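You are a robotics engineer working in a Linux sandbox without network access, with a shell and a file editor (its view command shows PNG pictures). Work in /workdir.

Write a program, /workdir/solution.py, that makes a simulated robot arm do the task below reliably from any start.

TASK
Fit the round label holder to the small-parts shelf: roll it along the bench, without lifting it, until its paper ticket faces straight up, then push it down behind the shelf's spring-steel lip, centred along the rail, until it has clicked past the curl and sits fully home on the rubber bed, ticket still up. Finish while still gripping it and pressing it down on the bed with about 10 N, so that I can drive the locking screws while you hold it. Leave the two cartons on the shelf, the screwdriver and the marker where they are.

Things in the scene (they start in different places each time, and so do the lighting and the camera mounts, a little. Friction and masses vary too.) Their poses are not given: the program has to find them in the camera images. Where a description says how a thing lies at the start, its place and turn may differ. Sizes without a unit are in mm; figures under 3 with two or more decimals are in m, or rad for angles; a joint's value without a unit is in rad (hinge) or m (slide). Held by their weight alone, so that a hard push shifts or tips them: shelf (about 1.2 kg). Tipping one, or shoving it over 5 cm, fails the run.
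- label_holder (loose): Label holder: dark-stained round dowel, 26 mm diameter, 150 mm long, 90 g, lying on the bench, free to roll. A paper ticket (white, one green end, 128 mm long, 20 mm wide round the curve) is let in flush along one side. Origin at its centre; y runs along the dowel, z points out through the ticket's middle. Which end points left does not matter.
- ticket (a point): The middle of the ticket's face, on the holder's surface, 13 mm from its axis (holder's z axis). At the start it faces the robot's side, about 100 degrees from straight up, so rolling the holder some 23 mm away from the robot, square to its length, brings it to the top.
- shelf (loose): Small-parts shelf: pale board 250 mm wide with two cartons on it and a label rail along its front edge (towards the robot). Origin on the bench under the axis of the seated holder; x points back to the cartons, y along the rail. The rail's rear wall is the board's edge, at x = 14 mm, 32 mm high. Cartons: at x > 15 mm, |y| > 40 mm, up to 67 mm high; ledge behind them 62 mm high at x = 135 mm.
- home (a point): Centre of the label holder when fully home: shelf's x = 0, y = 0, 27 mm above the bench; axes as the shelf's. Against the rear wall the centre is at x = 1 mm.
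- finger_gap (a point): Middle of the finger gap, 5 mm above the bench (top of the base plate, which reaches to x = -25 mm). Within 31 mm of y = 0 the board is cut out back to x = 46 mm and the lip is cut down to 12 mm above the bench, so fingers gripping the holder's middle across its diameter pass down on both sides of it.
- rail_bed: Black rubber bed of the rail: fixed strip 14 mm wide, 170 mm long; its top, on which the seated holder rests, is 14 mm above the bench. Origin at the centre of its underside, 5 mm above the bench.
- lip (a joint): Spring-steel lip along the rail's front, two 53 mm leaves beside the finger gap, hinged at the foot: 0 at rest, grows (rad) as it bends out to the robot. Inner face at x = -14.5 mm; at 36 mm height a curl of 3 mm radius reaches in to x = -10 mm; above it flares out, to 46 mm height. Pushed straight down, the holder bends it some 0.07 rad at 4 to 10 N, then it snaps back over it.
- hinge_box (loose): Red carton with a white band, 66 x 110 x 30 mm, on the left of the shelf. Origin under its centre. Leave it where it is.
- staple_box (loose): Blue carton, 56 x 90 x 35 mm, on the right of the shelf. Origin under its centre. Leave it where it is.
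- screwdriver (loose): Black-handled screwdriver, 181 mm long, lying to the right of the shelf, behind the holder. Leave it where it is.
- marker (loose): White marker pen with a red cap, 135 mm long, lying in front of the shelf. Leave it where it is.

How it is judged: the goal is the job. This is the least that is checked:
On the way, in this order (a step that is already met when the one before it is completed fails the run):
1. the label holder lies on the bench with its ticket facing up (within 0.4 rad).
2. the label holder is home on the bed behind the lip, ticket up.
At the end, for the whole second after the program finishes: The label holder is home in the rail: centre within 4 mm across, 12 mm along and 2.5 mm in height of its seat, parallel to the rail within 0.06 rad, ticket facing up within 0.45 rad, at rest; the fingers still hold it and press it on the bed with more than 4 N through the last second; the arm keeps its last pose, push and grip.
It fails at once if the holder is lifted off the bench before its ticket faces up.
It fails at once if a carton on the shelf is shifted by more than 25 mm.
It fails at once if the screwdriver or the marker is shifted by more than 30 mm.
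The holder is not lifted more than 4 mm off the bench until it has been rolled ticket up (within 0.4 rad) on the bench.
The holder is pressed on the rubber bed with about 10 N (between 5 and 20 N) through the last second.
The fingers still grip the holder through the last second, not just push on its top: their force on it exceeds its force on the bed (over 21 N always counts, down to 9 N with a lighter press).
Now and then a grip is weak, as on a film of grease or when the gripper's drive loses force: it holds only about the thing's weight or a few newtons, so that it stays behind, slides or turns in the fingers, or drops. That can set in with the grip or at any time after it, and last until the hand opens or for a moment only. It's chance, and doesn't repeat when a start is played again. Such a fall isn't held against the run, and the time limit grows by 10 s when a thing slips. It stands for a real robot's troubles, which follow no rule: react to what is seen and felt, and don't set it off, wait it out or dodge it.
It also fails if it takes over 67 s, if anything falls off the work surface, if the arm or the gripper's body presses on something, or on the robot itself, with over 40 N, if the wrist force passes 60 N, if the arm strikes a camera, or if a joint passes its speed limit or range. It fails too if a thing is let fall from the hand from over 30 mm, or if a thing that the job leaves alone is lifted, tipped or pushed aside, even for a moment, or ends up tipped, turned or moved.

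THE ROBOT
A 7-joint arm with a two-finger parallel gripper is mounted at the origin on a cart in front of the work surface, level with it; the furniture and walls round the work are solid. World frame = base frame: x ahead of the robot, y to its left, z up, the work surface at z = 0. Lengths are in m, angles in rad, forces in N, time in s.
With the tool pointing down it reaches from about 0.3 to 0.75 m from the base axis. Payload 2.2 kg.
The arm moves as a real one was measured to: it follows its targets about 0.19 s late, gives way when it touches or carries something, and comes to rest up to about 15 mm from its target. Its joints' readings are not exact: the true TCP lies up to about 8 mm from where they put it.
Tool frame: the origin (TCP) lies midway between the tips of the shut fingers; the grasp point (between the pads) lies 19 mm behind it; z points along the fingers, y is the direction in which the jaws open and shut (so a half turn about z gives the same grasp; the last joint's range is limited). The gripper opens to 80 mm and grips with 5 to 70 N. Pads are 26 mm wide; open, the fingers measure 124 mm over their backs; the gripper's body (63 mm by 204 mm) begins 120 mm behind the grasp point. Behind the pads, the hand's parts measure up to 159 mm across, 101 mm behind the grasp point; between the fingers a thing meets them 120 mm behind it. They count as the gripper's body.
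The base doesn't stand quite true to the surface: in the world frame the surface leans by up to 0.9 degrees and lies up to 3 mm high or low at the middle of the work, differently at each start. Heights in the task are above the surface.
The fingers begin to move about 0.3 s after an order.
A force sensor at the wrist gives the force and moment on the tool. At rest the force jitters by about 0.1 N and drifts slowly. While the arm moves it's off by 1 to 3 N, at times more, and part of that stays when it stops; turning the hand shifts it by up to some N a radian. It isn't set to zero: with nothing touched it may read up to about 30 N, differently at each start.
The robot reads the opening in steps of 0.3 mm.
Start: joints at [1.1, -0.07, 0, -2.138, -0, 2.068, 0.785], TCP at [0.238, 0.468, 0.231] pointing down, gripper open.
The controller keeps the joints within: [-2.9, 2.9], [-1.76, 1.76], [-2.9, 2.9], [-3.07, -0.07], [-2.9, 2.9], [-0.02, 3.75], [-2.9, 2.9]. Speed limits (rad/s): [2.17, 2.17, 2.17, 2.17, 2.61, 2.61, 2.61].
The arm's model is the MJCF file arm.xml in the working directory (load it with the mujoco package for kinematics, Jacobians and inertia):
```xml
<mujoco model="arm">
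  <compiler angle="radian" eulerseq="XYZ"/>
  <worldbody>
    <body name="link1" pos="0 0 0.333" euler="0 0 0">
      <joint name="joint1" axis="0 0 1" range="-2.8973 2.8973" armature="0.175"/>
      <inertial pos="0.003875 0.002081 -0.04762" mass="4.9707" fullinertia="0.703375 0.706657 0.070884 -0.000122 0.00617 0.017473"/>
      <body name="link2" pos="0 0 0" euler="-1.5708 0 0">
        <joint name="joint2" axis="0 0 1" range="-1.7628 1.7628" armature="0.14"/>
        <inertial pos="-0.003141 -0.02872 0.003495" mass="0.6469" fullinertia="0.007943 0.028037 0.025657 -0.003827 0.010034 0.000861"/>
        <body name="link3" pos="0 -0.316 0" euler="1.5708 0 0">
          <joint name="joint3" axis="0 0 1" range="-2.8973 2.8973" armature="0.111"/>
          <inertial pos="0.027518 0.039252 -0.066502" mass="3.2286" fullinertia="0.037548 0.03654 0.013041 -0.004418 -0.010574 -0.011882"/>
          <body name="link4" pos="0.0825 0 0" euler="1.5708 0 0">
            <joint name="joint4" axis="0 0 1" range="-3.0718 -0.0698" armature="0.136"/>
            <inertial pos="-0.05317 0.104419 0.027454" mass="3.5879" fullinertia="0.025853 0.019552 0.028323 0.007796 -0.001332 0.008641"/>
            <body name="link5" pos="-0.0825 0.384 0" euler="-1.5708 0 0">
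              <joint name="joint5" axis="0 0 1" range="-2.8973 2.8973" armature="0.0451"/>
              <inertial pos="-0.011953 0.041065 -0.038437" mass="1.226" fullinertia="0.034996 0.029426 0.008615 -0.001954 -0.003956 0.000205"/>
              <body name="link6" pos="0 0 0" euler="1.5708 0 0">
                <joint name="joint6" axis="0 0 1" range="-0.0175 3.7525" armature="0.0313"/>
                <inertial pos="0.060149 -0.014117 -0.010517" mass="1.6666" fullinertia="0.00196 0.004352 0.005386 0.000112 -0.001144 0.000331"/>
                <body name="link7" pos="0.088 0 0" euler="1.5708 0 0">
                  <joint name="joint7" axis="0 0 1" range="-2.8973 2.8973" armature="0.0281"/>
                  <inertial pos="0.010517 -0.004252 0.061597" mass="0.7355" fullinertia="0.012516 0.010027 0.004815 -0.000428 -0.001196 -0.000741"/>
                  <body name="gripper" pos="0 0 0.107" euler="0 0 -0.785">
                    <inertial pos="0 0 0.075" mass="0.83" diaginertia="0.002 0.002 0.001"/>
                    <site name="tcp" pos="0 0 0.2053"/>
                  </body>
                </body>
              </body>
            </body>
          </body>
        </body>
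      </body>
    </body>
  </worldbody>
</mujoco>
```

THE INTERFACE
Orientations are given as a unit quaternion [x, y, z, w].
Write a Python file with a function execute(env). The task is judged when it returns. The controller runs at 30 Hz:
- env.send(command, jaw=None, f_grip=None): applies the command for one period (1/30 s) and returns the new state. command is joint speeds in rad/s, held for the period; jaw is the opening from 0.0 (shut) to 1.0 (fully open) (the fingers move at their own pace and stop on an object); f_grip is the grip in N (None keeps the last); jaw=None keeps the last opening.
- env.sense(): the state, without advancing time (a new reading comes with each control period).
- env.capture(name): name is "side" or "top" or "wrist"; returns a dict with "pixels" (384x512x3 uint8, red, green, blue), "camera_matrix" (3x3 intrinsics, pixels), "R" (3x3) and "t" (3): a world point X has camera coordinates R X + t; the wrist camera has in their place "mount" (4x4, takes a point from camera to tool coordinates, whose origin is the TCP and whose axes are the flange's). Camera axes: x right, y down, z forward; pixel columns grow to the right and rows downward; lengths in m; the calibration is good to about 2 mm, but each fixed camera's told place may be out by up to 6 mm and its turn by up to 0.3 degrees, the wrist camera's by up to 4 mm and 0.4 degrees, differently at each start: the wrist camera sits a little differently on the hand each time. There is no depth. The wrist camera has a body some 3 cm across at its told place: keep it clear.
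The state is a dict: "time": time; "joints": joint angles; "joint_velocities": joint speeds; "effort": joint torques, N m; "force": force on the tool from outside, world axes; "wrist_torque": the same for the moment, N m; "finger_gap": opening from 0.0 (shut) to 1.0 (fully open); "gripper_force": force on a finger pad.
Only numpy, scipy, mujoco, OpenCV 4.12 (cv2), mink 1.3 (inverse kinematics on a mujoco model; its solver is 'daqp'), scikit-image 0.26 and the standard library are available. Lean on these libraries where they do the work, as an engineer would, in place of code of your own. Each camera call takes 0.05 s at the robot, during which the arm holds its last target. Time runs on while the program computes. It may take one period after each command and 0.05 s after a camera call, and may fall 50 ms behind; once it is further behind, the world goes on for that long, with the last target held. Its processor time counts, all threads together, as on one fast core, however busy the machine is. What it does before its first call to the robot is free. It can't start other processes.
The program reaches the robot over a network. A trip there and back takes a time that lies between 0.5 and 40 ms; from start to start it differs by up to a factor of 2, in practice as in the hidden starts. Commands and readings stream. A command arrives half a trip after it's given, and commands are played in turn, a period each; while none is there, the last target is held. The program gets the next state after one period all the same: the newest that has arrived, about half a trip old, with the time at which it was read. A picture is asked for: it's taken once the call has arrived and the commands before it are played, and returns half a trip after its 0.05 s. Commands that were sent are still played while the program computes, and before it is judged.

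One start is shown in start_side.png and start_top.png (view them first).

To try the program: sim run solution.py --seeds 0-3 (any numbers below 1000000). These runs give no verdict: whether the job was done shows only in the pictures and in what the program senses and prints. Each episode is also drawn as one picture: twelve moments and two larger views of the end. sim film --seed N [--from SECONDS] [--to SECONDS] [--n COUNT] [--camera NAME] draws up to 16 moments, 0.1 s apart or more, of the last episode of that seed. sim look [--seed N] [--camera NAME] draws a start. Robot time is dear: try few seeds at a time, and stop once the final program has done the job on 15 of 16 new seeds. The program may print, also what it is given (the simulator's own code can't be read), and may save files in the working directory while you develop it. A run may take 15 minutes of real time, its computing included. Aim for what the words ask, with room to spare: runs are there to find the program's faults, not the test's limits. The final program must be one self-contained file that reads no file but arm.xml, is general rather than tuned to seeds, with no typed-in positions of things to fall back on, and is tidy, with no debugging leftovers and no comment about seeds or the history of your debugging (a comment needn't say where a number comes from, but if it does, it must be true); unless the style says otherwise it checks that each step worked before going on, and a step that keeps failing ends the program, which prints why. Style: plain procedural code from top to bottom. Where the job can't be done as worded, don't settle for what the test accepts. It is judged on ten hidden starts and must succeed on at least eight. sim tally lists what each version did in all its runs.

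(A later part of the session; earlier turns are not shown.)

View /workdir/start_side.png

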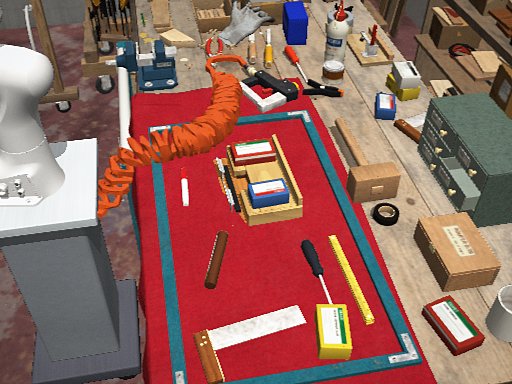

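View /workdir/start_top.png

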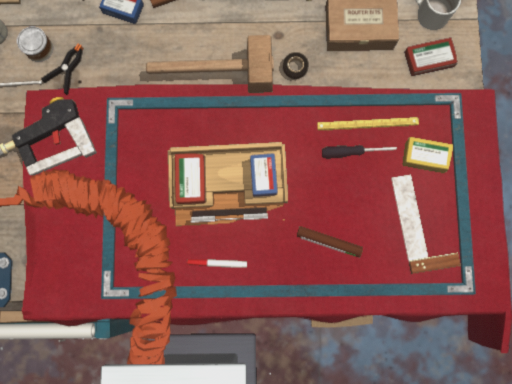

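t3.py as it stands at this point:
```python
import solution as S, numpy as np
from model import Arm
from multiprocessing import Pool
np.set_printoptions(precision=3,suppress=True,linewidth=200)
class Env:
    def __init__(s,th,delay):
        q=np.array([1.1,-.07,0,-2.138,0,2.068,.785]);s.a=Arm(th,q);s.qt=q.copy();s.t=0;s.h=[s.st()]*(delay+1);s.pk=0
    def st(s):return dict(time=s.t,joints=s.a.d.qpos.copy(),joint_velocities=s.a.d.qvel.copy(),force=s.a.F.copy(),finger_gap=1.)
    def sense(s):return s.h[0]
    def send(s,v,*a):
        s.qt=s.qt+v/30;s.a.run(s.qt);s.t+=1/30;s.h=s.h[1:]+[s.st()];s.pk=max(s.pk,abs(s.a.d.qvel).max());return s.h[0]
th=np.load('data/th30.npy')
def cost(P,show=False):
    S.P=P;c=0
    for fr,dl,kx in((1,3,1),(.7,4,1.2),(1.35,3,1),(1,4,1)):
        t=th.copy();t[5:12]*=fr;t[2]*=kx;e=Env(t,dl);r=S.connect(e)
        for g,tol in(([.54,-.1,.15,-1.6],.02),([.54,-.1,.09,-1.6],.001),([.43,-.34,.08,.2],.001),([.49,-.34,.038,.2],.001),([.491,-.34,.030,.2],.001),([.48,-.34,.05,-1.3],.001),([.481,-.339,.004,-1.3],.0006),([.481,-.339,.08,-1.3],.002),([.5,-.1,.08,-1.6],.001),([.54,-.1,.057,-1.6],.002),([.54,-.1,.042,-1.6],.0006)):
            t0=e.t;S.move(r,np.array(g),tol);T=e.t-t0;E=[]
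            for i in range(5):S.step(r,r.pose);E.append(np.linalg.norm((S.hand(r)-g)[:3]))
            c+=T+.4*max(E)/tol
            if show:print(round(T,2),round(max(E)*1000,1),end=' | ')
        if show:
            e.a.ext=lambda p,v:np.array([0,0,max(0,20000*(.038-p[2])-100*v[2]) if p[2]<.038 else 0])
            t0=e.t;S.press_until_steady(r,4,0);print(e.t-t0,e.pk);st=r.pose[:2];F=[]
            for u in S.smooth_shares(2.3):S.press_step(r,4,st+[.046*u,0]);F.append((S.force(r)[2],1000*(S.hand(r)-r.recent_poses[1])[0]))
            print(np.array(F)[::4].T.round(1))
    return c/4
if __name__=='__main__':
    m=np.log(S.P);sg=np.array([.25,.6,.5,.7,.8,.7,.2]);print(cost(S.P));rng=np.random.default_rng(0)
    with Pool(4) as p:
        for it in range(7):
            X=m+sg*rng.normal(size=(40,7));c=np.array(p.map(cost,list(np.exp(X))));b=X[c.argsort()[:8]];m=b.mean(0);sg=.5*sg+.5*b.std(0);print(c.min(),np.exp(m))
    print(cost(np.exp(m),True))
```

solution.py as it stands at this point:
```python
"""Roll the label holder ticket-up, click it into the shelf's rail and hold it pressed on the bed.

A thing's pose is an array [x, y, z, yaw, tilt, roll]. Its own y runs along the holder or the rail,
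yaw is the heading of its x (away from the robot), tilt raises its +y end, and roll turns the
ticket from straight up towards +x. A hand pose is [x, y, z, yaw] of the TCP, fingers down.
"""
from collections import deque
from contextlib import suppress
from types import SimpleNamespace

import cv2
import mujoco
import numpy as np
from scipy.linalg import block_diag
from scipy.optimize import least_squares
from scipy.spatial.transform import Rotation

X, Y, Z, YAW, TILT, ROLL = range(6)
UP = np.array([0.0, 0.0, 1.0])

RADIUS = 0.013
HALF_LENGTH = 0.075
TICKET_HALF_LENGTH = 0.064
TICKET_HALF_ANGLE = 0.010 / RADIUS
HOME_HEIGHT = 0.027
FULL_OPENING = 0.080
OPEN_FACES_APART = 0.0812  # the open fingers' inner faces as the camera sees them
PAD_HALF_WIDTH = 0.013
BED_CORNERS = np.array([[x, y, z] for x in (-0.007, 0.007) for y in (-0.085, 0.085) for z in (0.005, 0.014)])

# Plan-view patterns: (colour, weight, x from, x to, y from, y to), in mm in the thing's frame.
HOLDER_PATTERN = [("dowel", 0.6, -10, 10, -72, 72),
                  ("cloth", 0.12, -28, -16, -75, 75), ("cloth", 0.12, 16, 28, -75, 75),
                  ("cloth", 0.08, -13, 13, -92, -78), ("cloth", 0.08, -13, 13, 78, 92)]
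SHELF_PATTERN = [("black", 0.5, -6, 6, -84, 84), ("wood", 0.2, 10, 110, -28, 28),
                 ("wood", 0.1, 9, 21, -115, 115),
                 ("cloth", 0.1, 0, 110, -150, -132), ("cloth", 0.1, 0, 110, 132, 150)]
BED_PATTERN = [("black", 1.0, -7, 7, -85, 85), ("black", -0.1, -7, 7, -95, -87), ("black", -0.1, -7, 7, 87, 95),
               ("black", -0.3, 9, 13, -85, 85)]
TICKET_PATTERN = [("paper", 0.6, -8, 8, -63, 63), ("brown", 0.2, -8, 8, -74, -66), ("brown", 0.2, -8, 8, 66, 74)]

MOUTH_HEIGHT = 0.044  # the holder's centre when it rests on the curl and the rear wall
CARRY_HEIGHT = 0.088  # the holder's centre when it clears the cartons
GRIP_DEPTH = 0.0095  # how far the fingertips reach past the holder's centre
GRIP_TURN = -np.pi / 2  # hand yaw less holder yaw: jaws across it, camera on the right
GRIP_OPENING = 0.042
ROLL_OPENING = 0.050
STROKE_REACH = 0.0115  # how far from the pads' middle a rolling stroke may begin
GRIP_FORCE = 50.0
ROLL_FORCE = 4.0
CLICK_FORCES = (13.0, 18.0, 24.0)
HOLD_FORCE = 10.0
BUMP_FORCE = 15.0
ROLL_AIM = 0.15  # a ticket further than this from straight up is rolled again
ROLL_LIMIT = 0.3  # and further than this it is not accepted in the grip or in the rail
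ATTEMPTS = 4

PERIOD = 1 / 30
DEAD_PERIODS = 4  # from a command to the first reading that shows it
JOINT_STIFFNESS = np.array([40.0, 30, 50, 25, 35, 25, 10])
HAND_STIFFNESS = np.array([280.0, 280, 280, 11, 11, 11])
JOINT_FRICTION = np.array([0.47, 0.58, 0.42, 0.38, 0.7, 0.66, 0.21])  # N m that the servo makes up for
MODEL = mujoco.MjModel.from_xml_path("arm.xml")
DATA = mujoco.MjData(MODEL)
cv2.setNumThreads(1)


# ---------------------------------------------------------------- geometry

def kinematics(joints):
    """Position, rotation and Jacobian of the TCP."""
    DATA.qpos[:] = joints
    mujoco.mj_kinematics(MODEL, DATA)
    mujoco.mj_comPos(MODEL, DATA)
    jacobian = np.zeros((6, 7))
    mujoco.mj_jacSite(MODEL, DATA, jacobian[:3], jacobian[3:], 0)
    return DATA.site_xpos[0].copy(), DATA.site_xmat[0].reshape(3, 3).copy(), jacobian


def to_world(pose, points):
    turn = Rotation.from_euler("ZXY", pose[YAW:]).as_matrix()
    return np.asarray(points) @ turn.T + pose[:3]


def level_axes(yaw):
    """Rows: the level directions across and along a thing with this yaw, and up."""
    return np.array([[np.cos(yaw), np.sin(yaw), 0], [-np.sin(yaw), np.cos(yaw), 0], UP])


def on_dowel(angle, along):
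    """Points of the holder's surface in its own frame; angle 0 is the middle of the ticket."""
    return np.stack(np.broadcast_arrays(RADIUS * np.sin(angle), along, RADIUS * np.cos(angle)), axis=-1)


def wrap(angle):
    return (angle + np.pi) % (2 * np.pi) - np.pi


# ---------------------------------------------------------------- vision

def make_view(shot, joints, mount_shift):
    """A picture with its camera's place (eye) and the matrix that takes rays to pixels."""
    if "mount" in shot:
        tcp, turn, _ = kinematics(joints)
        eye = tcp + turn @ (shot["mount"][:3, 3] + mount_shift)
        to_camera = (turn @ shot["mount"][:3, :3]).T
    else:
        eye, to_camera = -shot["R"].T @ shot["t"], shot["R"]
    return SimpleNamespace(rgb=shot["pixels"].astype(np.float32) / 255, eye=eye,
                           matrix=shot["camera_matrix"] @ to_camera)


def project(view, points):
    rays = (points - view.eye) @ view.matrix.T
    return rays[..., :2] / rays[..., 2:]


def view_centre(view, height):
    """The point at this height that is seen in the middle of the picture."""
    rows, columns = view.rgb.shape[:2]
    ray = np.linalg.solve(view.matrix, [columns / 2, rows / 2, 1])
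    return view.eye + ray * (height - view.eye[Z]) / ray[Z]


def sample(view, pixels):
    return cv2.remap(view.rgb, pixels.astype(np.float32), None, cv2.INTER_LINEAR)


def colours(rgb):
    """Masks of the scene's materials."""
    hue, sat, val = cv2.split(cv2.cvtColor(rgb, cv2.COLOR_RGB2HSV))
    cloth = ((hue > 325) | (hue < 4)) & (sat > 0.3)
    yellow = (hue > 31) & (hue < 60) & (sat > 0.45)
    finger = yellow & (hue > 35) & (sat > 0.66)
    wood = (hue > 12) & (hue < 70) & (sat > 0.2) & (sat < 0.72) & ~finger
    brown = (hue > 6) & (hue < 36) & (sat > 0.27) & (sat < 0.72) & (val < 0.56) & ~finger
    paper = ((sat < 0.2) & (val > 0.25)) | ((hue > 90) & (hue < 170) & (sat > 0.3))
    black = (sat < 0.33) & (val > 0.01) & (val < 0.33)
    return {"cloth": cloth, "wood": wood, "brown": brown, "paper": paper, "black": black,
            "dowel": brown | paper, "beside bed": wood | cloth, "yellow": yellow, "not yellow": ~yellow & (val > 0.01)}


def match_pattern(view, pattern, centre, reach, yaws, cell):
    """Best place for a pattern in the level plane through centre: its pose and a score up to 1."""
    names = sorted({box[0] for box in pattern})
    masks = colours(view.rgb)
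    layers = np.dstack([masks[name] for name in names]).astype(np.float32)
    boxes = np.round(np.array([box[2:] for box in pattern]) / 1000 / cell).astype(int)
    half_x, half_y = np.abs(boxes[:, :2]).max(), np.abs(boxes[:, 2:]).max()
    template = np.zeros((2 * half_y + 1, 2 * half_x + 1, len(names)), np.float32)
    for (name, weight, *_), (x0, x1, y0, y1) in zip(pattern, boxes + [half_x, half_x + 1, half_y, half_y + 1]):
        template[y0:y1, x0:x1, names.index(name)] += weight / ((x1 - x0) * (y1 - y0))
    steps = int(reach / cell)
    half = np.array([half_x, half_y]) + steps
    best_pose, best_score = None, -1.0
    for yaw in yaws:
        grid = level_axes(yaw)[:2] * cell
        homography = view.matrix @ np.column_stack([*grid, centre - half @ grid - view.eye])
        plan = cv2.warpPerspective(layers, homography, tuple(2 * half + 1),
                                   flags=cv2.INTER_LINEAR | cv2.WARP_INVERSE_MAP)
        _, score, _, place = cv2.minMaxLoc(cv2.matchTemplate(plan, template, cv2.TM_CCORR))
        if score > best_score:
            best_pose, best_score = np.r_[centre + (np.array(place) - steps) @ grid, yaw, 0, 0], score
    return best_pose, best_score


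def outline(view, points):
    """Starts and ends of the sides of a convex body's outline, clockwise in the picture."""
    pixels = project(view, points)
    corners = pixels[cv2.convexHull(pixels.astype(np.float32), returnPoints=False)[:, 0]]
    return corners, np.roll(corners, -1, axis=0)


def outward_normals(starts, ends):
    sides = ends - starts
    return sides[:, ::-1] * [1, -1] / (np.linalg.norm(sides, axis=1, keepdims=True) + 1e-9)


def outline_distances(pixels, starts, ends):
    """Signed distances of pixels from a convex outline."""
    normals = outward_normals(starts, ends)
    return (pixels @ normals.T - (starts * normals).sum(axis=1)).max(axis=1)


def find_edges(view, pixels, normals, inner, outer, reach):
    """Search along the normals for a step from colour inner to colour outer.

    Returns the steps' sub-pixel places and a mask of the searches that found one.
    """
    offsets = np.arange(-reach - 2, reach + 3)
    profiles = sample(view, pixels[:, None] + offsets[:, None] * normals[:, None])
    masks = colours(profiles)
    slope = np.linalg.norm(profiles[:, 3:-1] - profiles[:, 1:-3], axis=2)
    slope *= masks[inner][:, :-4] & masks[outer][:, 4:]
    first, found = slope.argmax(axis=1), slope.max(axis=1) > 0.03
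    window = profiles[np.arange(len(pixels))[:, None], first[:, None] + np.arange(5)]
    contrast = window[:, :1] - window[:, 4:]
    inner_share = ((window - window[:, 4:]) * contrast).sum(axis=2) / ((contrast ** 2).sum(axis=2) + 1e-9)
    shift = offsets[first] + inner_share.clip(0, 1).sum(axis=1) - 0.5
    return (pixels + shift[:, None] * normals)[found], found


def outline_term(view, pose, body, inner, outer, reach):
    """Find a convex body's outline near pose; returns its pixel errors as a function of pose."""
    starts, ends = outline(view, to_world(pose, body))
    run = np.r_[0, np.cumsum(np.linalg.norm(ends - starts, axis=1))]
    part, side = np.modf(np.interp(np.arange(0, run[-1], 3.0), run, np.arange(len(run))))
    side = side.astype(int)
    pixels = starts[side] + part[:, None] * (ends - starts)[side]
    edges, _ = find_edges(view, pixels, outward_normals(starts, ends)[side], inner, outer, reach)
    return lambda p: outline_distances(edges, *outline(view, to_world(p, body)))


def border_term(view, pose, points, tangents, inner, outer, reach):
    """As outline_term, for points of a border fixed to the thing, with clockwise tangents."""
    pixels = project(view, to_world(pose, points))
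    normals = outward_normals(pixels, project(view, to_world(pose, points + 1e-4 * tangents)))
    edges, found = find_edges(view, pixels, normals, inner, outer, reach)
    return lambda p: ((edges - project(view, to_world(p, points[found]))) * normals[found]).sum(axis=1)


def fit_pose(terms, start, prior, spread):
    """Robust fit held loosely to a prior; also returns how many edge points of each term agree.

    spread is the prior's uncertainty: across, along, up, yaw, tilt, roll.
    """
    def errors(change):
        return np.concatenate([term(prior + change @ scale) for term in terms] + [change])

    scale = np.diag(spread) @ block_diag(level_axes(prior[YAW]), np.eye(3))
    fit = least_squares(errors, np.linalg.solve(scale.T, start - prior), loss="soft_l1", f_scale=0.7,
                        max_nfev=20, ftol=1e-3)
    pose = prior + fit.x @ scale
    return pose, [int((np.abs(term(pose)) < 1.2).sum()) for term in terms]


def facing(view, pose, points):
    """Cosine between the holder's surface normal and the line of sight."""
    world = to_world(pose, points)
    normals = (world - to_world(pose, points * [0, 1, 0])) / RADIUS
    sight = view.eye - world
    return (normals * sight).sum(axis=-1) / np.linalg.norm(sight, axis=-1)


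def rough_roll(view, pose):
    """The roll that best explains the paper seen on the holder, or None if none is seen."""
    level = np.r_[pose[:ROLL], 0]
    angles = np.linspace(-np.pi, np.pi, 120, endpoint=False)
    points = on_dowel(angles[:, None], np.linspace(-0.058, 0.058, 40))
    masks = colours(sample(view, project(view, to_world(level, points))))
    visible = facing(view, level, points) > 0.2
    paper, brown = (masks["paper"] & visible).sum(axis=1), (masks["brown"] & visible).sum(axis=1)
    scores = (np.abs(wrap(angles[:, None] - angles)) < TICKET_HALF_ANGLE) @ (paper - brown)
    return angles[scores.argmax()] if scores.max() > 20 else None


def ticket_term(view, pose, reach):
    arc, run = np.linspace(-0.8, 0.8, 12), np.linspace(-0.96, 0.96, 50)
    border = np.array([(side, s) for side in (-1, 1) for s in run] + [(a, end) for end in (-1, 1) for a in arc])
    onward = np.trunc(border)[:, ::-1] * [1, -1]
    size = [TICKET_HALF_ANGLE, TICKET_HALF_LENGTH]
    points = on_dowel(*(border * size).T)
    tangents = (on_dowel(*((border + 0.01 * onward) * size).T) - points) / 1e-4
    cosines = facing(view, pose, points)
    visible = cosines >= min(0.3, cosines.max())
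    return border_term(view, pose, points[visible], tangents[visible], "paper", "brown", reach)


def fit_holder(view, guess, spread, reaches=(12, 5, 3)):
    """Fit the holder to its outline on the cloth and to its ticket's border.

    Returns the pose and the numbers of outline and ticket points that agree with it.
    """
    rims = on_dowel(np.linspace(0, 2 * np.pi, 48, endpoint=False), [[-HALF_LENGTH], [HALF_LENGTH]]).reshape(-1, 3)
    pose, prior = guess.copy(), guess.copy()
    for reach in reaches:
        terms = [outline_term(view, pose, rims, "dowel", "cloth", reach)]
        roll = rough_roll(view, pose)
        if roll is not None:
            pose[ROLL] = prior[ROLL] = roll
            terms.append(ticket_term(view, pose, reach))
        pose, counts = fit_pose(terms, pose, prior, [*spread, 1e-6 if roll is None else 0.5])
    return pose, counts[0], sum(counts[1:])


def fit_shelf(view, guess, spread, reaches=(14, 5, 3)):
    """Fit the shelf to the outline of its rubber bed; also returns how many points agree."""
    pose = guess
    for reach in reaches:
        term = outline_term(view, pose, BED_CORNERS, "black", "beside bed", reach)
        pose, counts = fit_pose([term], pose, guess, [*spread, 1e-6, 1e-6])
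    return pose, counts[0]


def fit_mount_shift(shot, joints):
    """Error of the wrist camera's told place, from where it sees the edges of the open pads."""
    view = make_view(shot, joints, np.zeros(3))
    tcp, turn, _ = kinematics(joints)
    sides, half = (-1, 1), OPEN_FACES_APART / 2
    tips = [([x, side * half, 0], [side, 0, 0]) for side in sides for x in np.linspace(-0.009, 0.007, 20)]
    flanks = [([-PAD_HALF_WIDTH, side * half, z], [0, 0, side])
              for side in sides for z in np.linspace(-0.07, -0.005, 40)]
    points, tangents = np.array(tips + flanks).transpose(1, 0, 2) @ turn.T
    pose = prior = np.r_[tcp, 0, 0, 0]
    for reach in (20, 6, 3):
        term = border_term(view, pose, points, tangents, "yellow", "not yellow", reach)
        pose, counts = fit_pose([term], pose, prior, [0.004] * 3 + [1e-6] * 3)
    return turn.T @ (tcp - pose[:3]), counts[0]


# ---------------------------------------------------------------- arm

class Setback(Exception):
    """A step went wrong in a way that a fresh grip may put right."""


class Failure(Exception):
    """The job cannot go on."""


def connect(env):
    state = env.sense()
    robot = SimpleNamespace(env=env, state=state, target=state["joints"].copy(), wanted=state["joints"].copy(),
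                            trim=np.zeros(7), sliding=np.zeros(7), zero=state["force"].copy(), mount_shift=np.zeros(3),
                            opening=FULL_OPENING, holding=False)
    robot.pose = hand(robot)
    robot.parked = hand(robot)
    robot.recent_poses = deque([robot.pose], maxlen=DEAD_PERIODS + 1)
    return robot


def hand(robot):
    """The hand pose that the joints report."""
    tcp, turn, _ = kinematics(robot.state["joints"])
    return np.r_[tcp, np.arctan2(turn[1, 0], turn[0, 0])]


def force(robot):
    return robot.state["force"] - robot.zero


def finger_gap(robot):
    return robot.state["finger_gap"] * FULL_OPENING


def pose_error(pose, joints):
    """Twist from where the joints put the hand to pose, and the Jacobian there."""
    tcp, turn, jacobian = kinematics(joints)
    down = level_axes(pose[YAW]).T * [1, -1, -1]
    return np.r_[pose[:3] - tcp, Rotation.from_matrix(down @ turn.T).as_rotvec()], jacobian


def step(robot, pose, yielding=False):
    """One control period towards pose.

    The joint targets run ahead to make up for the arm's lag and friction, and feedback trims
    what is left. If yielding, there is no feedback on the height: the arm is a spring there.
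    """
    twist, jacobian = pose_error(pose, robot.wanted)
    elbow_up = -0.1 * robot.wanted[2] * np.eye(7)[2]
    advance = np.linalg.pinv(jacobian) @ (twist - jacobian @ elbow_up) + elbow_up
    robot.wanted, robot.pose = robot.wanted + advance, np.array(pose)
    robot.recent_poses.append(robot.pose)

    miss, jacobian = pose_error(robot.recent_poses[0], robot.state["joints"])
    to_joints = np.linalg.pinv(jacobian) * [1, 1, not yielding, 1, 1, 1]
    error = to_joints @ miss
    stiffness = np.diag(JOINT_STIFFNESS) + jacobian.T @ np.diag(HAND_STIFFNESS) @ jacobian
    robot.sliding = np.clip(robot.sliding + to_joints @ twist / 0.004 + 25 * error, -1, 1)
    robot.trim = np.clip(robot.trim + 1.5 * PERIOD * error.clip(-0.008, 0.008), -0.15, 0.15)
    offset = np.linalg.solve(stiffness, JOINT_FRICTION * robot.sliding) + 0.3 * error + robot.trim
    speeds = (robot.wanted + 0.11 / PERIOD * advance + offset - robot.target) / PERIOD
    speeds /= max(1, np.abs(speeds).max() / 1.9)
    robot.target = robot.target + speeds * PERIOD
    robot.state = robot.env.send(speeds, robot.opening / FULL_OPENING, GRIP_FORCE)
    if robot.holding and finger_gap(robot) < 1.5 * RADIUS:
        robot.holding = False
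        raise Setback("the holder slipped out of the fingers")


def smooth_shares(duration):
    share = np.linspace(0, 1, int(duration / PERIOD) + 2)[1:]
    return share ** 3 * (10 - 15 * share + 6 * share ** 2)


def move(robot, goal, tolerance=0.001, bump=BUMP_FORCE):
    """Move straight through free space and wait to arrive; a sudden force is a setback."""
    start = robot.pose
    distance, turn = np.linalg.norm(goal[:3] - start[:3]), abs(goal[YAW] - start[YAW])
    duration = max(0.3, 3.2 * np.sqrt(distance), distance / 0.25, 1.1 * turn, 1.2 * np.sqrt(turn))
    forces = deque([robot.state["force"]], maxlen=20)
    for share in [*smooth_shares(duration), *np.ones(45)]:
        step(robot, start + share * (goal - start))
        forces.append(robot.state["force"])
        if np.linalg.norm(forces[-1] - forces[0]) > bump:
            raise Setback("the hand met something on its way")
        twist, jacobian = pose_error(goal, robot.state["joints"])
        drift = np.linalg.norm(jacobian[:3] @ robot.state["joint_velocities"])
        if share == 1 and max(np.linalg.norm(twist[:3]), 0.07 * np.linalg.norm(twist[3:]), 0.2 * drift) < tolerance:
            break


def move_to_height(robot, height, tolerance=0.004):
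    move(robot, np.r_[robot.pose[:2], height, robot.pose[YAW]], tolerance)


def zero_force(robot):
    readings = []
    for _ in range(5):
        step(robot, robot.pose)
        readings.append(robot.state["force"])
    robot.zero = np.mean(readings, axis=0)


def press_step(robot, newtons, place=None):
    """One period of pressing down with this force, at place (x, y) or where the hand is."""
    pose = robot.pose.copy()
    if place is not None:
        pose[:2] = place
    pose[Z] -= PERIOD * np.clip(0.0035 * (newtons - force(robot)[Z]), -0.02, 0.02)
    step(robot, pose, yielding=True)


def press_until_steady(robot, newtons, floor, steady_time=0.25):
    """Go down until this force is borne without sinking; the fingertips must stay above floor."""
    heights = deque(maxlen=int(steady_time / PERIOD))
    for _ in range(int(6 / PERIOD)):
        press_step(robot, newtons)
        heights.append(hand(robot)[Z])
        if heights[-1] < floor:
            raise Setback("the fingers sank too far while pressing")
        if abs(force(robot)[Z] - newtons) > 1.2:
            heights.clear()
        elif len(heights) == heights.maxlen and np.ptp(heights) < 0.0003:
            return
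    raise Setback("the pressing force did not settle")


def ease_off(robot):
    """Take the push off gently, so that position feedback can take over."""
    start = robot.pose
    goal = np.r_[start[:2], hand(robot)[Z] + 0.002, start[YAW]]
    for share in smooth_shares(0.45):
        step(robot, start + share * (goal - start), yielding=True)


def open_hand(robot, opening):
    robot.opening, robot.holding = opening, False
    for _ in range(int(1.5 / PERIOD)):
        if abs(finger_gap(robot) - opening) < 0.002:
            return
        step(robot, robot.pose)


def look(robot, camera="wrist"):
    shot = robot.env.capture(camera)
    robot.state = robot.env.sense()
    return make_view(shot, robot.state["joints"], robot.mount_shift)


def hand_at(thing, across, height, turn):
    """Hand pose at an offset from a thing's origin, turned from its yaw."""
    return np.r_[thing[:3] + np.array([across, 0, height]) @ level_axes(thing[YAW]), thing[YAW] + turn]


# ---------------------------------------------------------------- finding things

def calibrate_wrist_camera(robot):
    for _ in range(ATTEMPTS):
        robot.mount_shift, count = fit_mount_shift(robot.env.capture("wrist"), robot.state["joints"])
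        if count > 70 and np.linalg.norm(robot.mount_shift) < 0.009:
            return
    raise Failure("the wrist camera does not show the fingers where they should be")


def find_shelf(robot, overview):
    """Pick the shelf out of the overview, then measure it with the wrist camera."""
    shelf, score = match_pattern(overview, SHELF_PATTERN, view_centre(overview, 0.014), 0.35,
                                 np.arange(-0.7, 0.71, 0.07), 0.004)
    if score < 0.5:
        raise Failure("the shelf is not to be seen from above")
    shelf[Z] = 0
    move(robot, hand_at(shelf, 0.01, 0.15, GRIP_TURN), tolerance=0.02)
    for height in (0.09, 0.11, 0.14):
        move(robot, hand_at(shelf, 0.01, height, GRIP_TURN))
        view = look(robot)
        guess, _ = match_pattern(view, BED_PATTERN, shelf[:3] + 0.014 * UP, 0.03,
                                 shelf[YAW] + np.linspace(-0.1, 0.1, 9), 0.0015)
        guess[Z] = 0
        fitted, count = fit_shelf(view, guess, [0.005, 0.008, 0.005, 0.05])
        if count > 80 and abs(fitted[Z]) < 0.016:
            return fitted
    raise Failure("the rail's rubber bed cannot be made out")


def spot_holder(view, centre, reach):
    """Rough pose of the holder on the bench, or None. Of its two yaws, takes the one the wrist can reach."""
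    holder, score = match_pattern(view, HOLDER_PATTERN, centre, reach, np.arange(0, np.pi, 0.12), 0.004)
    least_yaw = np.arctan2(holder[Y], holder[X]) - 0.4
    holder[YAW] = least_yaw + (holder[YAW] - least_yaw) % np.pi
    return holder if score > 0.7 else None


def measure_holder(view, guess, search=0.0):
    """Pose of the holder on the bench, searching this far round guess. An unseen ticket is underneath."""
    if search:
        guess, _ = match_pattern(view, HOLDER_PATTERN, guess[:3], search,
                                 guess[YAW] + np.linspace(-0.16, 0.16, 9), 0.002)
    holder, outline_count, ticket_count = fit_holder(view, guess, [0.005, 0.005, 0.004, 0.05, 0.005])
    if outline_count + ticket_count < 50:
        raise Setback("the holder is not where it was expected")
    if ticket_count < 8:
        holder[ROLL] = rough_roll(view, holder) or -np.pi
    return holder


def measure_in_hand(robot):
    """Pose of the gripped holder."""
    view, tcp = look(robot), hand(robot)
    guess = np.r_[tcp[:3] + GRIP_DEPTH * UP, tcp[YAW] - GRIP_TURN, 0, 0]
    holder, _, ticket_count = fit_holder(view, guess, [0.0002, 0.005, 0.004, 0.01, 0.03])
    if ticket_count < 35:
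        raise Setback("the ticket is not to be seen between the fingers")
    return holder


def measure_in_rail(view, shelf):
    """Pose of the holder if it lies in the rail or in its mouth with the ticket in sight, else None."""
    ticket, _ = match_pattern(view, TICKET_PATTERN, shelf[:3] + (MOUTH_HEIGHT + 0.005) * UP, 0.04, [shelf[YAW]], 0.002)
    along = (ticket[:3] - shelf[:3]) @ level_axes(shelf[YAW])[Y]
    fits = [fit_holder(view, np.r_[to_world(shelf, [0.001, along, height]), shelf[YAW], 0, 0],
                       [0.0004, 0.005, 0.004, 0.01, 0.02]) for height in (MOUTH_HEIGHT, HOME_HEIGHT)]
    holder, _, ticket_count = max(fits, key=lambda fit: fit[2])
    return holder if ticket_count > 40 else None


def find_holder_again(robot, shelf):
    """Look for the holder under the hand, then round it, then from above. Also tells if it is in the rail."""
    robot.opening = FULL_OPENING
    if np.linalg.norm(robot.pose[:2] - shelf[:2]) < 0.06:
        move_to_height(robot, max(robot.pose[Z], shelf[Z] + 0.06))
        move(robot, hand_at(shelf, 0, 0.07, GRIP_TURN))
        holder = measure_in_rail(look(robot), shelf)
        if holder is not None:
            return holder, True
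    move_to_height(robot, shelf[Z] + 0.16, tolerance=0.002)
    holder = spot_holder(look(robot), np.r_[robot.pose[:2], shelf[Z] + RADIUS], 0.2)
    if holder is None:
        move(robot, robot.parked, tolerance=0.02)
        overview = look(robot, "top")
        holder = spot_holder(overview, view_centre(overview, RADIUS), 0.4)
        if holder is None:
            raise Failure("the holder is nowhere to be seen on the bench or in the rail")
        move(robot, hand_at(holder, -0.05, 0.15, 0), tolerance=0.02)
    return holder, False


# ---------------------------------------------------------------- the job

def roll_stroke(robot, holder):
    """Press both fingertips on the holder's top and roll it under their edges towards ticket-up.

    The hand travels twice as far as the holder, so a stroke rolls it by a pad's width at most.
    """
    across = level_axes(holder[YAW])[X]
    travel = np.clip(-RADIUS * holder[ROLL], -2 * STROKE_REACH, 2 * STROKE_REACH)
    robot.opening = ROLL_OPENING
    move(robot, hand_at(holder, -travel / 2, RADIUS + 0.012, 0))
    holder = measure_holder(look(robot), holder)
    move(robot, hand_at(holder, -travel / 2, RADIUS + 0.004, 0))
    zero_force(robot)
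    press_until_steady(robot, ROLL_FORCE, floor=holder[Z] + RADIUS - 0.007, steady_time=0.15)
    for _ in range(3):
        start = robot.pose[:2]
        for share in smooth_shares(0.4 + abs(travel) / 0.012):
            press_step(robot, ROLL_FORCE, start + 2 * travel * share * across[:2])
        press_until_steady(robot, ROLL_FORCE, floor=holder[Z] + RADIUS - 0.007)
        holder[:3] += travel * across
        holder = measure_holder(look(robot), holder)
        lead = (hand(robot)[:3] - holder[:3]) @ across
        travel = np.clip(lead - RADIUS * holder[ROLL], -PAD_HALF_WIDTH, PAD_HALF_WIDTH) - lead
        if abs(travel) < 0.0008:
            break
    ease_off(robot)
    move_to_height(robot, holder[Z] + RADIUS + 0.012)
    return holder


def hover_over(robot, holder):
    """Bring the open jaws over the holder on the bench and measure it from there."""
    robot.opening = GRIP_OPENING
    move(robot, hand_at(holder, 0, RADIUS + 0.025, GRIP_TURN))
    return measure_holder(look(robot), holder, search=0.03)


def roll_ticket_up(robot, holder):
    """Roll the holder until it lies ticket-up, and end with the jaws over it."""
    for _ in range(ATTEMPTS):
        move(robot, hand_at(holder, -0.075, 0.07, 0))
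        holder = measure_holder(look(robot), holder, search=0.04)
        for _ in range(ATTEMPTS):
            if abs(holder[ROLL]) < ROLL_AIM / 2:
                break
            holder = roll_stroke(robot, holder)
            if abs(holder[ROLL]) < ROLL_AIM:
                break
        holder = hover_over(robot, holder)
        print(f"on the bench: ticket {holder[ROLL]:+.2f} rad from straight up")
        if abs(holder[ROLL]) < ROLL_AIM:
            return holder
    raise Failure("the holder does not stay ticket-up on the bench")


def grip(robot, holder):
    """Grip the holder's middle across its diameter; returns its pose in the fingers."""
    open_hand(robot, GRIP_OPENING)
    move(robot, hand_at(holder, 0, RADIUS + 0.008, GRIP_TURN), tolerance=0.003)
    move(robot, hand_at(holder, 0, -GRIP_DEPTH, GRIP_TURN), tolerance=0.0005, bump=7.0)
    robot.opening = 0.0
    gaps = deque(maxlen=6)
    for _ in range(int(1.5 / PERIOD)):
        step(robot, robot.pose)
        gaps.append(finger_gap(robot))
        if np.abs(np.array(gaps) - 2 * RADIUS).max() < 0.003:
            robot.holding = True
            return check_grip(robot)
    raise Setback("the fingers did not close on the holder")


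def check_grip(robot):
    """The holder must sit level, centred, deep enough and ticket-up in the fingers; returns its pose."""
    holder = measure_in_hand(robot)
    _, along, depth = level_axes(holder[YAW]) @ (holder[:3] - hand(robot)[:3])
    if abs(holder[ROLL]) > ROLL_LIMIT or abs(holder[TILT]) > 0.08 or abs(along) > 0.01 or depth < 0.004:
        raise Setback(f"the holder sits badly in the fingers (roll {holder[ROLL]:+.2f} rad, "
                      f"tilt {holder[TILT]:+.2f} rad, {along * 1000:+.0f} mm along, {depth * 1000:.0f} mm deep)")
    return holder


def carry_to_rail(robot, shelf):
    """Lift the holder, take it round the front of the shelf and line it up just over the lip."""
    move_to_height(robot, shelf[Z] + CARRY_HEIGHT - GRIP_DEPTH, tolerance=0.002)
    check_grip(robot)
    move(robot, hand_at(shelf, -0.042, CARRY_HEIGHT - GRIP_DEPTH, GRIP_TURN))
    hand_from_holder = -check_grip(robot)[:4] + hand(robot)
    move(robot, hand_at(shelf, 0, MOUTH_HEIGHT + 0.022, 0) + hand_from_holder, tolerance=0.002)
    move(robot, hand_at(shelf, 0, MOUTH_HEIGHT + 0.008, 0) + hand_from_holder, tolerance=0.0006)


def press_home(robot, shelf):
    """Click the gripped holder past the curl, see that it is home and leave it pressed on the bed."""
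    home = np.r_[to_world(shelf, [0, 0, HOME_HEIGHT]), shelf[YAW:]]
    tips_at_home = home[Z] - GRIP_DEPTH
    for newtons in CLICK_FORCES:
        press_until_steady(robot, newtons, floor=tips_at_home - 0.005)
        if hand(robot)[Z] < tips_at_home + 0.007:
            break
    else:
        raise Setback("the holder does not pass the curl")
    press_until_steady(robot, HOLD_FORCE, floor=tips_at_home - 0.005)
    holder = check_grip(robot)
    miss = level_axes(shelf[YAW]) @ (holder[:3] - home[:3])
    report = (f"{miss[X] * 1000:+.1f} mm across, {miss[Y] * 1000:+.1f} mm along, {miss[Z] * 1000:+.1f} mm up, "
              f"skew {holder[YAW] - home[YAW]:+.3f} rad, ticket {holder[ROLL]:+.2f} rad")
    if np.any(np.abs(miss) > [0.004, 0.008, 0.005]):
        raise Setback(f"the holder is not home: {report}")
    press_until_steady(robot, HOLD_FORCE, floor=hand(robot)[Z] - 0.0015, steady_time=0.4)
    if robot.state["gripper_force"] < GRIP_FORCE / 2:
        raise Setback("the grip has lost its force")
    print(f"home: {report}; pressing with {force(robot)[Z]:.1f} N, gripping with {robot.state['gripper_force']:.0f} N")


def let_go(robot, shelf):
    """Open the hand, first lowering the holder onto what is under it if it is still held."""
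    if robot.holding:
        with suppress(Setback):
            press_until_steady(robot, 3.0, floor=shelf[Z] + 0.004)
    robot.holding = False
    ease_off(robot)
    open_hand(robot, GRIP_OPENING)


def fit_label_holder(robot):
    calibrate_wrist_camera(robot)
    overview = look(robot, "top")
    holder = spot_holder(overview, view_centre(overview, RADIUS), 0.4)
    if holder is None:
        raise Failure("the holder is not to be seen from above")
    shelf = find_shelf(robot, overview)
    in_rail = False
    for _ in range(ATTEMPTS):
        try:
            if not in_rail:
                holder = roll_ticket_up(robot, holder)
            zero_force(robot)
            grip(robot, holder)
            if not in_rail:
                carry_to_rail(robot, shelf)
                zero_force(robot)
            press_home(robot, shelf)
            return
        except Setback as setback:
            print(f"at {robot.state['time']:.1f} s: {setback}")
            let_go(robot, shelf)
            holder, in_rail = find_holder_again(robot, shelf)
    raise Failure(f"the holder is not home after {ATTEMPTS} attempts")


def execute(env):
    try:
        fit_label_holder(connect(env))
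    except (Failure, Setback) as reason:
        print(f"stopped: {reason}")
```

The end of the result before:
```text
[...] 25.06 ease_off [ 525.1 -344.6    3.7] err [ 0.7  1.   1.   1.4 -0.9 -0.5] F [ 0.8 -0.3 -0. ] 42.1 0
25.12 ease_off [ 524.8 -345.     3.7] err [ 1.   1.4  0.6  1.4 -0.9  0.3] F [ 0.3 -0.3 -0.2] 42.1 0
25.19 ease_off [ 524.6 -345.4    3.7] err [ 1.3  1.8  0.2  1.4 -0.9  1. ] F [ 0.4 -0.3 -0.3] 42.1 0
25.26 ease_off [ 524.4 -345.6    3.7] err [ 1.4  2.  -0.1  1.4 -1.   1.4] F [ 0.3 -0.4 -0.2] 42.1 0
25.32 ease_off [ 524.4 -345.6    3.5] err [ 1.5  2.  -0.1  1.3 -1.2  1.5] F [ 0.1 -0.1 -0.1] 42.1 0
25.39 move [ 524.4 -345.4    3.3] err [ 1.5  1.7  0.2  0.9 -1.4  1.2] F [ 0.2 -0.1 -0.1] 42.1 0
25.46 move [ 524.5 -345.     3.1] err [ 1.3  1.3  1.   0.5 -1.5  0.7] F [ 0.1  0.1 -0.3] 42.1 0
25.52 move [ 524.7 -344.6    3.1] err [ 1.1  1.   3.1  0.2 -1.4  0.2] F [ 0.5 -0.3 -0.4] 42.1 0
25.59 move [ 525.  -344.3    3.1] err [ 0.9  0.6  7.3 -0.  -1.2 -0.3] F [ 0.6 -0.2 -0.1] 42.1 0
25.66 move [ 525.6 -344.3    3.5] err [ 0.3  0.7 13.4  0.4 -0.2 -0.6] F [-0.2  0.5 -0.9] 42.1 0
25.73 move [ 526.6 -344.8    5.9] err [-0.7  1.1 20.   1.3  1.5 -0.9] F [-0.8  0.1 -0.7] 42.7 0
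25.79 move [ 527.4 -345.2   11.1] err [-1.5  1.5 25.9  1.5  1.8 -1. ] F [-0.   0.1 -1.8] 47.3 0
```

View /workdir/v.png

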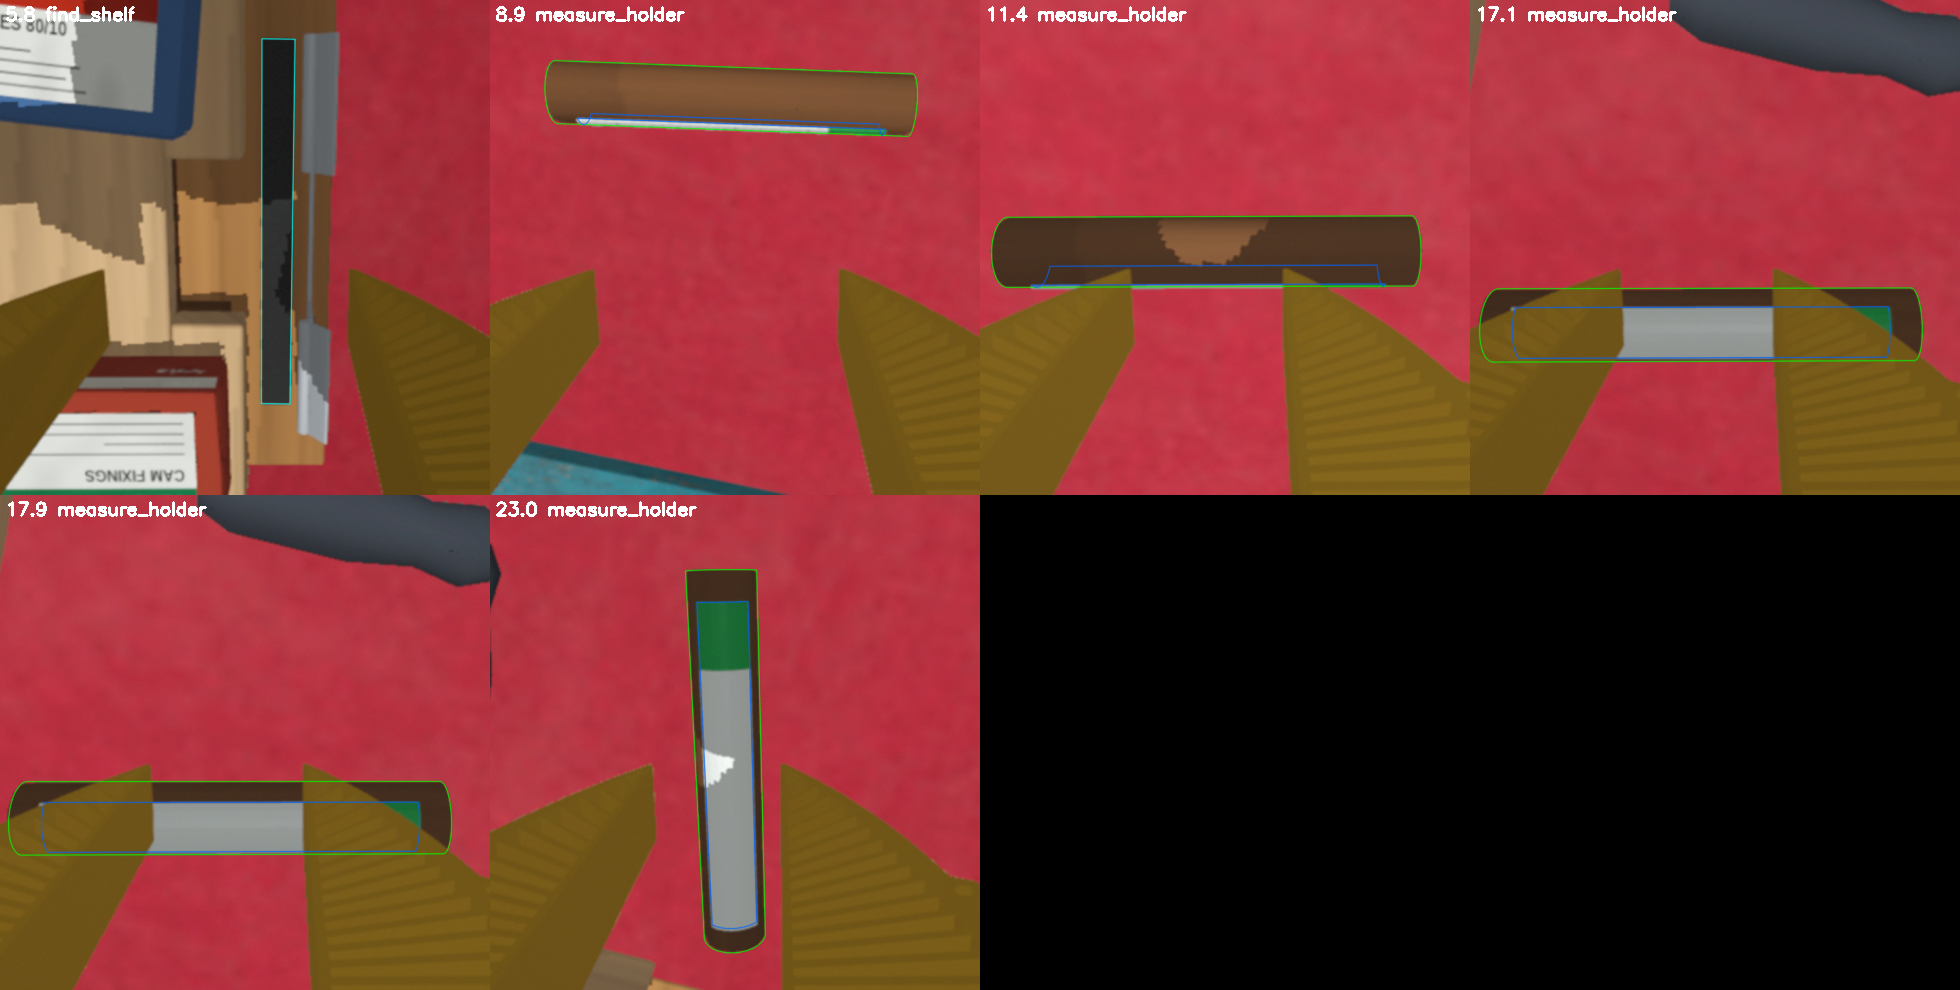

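```bash
cd /workdir; python - <<'E'
s=open('solution.py').read()
a=s.index('def step(');b=s.index('    speeds /= max(1')
s=s[:a]+'''def step(robot, pose, yielding=False):
    """One control period towards pose.

    The arm is a soft spring between its targets and its joints. The targets are set ahead to supply
    the torque that inertia, damping and friction take, and feedback trims what is left. If yielding,
    there is no feedback on the height, so that a pose below a surface presses on it.
    """
    twist, jacobian = pose_error(pose, robot.wanted)
    elbow_up = -0.1 * robot.wanted[2] * np.eye(7)[2]
    advance = np.linalg.pinv(jacobian) @ (twist - jacobian @ elbow_up) + elbow_up
    acceleration = (advance - robot.advance) / PERIOD ** 2
    robot.wanted, robot.advance, robot.pose = robot.wanted + advance, advance, np.array(pose)
    robot.recent_poses.append(robot.pose)

    mujoco.mj_makeM(MODEL, DATA)
    torque = np.zeros(7)
    mujoco.mj_mulM(MODEL, DATA, torque, P[7] * acceleration * (not yielding))
    torque += P[0] * (np.diag(JOINT_DAMPING) + jacobian.T @ np.diag(HAND_DAMPING) @ jacobian) @ advance / PERIOD
    stiffness = np.diag(JOINT_STIFFNESS) + jacobian.T @ np.diag(HAND_STIFFNESS) @ jacobian

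    miss, jacobian = pose_error(robot.recent_poses[0], robot.state["joints"])
    to_joints = np.linalg.pinv(jacobian) * [1, 1, not yielding, 1, 1, 1]
    error = to_joints @ miss
    robot.sliding = np.clip(robot.sliding + to_joints @ twist / P[3] + P[4] * error, -1, 1)
    robot.trim = np.clip(robot.trim + P[2] * PERIOD * error / max(1, np.abs(error).max() / P[5]), -0.15, 0.15)
    offset = np.linalg.solve(stiffness, torque + P[6] * JOINT_FRICTION * robot.sliding) + P[1] * error + robot.trim
    speeds = (robot.wanted + offset - robot.target) / PERIOD
'''+s[b:]
s=s.replace("JOINT_FRICTION = ","JOINT_DAMPING = np.array([5.2, 7.8, 6.5, 6.5, 3.9, 2.6, 1.3])\nHAND_DAMPING = np.array([36.0, 36, 36, 2, 2, 2])\nP = [0.9, 0.2, 2.0, 0.003, 8, 0.01, 1.1, 0.9]\nJOINT_FRICTION = ")
s=s.replace("sliding=np.zeros(7),","sliding=np.zeros(7), advance=np.zeros(7),").replace("DEAD_PERIODS = 4","DEAD_PERIODS = 4")
s=s.replace("max(0.3, 3.2 * np.sqrt(distance), distance / 0.25, 1.1 * turn, 1.2 * np.sqrt(turn))","0.4 + max(2.8 * np.sqrt(distance), distance / 0.28, 0.9 * turn)")
open('solution.py','w').write(s)
s=open('t3.py').read()
s=s.replace("s.pk=0","s.pk=0;s.P=[]").replace("s.t+=1/30;","s.t+=1/30;s.P.append(s.a.d.site_xpos[0].copy());")
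s=s.replace("t0=e.t;S.move(r,np.array(g),tol)","e.P=[];a=r.pose[:3].copy();t0=e.t;S.move(r,np.array(g),tol)")
s=s.replace("c+=T+.4*max(E)/tol","b=np.array(g[:3]);Q=np.array(e.P)-a;u=(Q@(b-a)/((b-a)@(b-a))).clip(0,1);dev=np.linalg.norm(Q-u[:,None]*(b-a),axis=1)[u>.6].max();c+=T+.4*max(E)/tol+dev/.002*(tol<.01)")
s=s.replace("round(max(E)*1000,1),","round(max(E)*1000,1),round(dev*1000,1),").replace("[.25,.6,.5,.7,.8,.7,.2]","[.12,.8,.4,.7,.9,.7,.2,.25]").replace("(40,7)","(40,8)").replace("range(7)","range(6)").replace("(1.35,3,1)","(1.25,3,1)").replace("(.7,4,1.2)","(.8,3,1.2)")
open('t3.py','w').write(s)
E
time OMP_NUM_THREADS=1 python t3.py
```

```bash
cd /workdir; cat > t4.py <<'E'
import pickle,solution as S,numpy as np
np.set_printoptions(precision=1,suppress=True,linewidth=200)
log,fits=pickle.load(open('data/run_164028.pkl','rb'))
bt=S.border_term
for proud in(0,.0003,.0005):
  S.border_term=lambda v,p,pts,*a:bt(v,p,pts*[1+proud/.013,1,1+proud/.013],*a)
  for ha in(.74,.77,.8,.83):
    S.TICKET_HALF_ANGLE=ha;o=[]
    for name,who,t,rgb,eye,M,g,a,p,h in fits[1:]:
        v=S.SimpleNamespace(rgb=rgb.astype(np.float32)/255,eye=eye,matrix=M);p,n,k=S.fit_holder(v,g,*a);r=S.ticket_term(v,p,3)(p)
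        o.append(f"{p[5]:.3f} {p[5]-(p[:3]@S.level_axes(.208)[0]-.444)/.013:.2f} z{p[2]*1e3:.1f} t{p[4]*1e3:.0f} r{np.median(r):.2f}")
    print(proud,ha,' | '.join(o))
E
python t4.py
```

```text
34.74695111119803
30.509582073565117 [0.943 0.32  1.682 0.002 5.988 0.008 0.934 0.947]
30.13528800423163 [0.976 0.336 1.608 0.002 9.169 0.005 0.835 1.009]
29.939364807355062 [ 0.929  0.452  1.549  0.002 11.5    0.006  0.881  1.013]
29.810203910759242 [ 0.915  0.578  1.576  0.002 11.265  0.005  0.89   1.054]
29.14254148371021 [ 0.951  0.526  1.534  0.002 16.299  0.005  0.934  1.11 ]
29.525612614171944 [ 0.966  0.555  1.699  0.002 11.509  0.006  0.909  1.076]
2.83 2.3 2.2 | 1.37 0.8 0.8 | 2.5 0.6 2.7 | 1.53 0.9 1.1 | 0.67 0.6 0.7 | 2.23 0.8 1.5 | 1.87 0.6 1.4 | 1.37 1.9 1.0 | 1.87 0.3 0.4 | 1.03 1.2 0.9 | 0.8 0.4 0.3 | 1.3333333333333997 1.8064587888880317
[[ 3.3  3.4  3.4  3.3  3.3  3.7  3.9  3.8  3.9  3.9  3.9  4.   4.   4.   4.   4.   4.   4. ]
 [ 1.1  1.1  0.9  0.1 -0.5 -0.1  0.6  0.6  0.6  0.7  0.7  0.8  0.8  0.7  0.7  0.5  0.4  0.3]]
2.83 5.1 5.3 | 1.47 0.6 1.7 | 2.47 1.0 2.2 | 1.57 0.9 1.2 | 0.67 0.4 0.5 | 2.1 0.4 1.4 | 1.6 0.5 1.3 | 1.37 1.8 0.9 | 2.17 0.9 0.6 | 1.03 1.1 0.7 | 0.77 0.5 0.5 | 1.3000000000000647 1.8140723926997888
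[[ 3.2  3.3  3.4  3.3  3.6  3.5  3.6  3.7  3.8  3.8  3.9  3.9  3.9  4.   4.   4.   4.   4. ]
 [ 0.6  0.6  0.3  0.1  0.5  0.7  0.7  0.8  0.8  0.9  0.9  0.8  0.7  0.6  0.4  0.3  0.1 -0.1]]
2.83 1.9 2.6 | 1.37 0.8 0.8 | 2.43 0.4 2.8 | 1.5 0.9 1.0 | 0.67 0.6 0.7 | 3.07 0.9 2.5 | 2.53 0.9 2.2 | 2.13 1.9 1.5 | 1.87 0.4 0.4 | 1.4 1.8 1.6 | 0.8 0.4 0.2 | 1.5333333333334096 1.8055013140373533
[[ 3.1  3.3  3.7  3.7  3.7  4.   4.3  4.5  4.2  4.2  4.2  4.2  4.2  4.2  4.2  4.2  4.1  4.1]
 [ 1.1  1.1  0.9  0.1 -0.5 -0.2  0.7  1.5  1.2  1.1  1.2  1.2  1.2  1.2  1.1  1.   0.9  0.7]]
2.83 1.6 4.0 | 1.13 0.8 0.9 | 3.3 0.9 5.1 | 2.23 0.9 1.8 | 0.73 0.5 0.5 | 2.3 1.0 1.5 | 2.03 0.6 1.7 | 1.2 1.1 1.1 | 2.17 0.9 2.7 | 1.07 0.6 1.6 | 2.27 0.8 0.8 | 1.5333333333334096 1.8021802558404747
[[3.5 3.7 3.9 4.  4.1 4.3 4.3 4.1 4.1 4.1 4.1 4.1 4.1 4.1 4.1 4.1 4.1 4. ]
 [1.  1.4 1.2 0.9 0.8 0.9 1.2 0.9 0.7 0.8 0.9 1.  1.1 1.2 1.3 1.2 1.1 0.9]]
29.242905957830228

real	2m34.389s
user	8m53.365s
sys	0m0.343s
```

```text
0 0.74 -1.608 0.14 z13.4 t-0 r0.01 | -1.629 0.06 z14.0 t0 r-0.06 | 0.112 0.01 z14.4 t11 r0.31 | 0.058 0.03 z13.9 t20 r0.04 | -0.104 -0.07 z14.8 t1 r1.06
0 0.77 -1.643 0.11 z13.4 t0 r0.07 | -1.666 0.03 z14.0 t-0 r0.02 | 0.085 -0.02 z14.2 t9 r0.12 | 0.026 -0.01 z13.8 t19 r0.05 | -0.106 -0.07 z14.6 t3 r0.65
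0 0.8 -1.670 0.08 z13.4 t0 r0.01 | -1.648 0.05 z14.5 t-7 r-0.04 | 0.051 -0.05 z14.0 t12 r0.05 | -0.002 -0.03 z13.8 t20 r-0.01 | -0.106 -0.08 z13.9 t11 r0.13
0 0.83 -1.701 0.05 z13.4 t0 r0.05 | -1.729 -0.04 z14.0 t0 r0.07 | 0.012 -0.08 z13.5 t21 r0.13 | -0.028 -0.06 z13.8 t20 r-0.07 | -0.107 -0.09 z13.0 t22 r-0.23
0.0003 0.74 -1.584 0.17 z13.4 t0 r0.10 | -1.535 0.16 z14.4 t-4 r-0.18 | 0.103 0.00 z14.0 t12 r0.09 | 0.048 0.02 z13.8 t18 r-0.01 | -0.104 -0.07 z14.7 t2 r0.74
0.0003 0.77 -1.610 0.14 z13.3 t-0 r0.01 | -1.605 0.09 z14.0 t0 r0.00 | 0.071 -0.02 z13.6 t22 r0.04 | 0.014 -0.02 z13.8 t17 r0.07 | -0.106 -0.08 z14.0 t10 r0.19
0.0003 0.8 -1.640 0.11 z13.4 t0 r-0.00 | -1.636 0.06 z14.0 t-0 r0.04 | 0.040 -0.05 z13.7 t22 r0.03 | -0.012 -0.04 z13.8 t20 r-0.03 | -0.107 -0.09 z13.1 t20 r-0.19
0.0003 0.83 -1.671 0.08 z13.4 t0 r0.02 | -1.662 0.03 z14.0 t-0 r-0.08 | -0.000 -0.09 z13.5 t21 r0.14 | -0.039 -0.07 z13.8 t20 r-0.06 | -0.108 -0.09 z12.4 t30 r-0.70
0.0005 0.74 -1.564 0.19 z13.4 t0 r0.05 | -1.527 0.17 z14.1 t-1 r-0.12 | 0.096 0.00 z13.8 t18 r0.03 | 0.041 0.01 z13.8 t18 r0.01 | -0.107 -0.08 z14.4 t5 r0.36
0.0005 0.77 -1.591 0.16 z13.4 t-0 r0.01 | -1.579 0.11 z14.0 t-0 r0.10 | 0.063 -0.03 z13.4 t21 r-0.12 | 0.007 -0.02 z13.7 t20 r0.06 | -0.106 -0.08 z13.5 t15 r-0.01
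0.0005 0.8 -1.626 0.12 z13.3 t0 r0.08 | -1.606 0.09 z14.0 t0 r0.08 | 0.027 -0.07 z13.6 t16 r0.03 | -0.014 -0.04 z13.8 t19 r-0.09 | -0.108 -0.09 z12.7 t26 r-0.38
0.0005 0.83 -1.652 0.10 z13.3 t0 r-0.01 | -1.635 0.06 z14.0 t-0 r0.04 | -0.002 -0.10 z13.7 t7 r0.00 | -0.045 -0.08 z13.9 t19 r-0.06 | -0.108 -0.10 z12.1 t33 r-0.93
```

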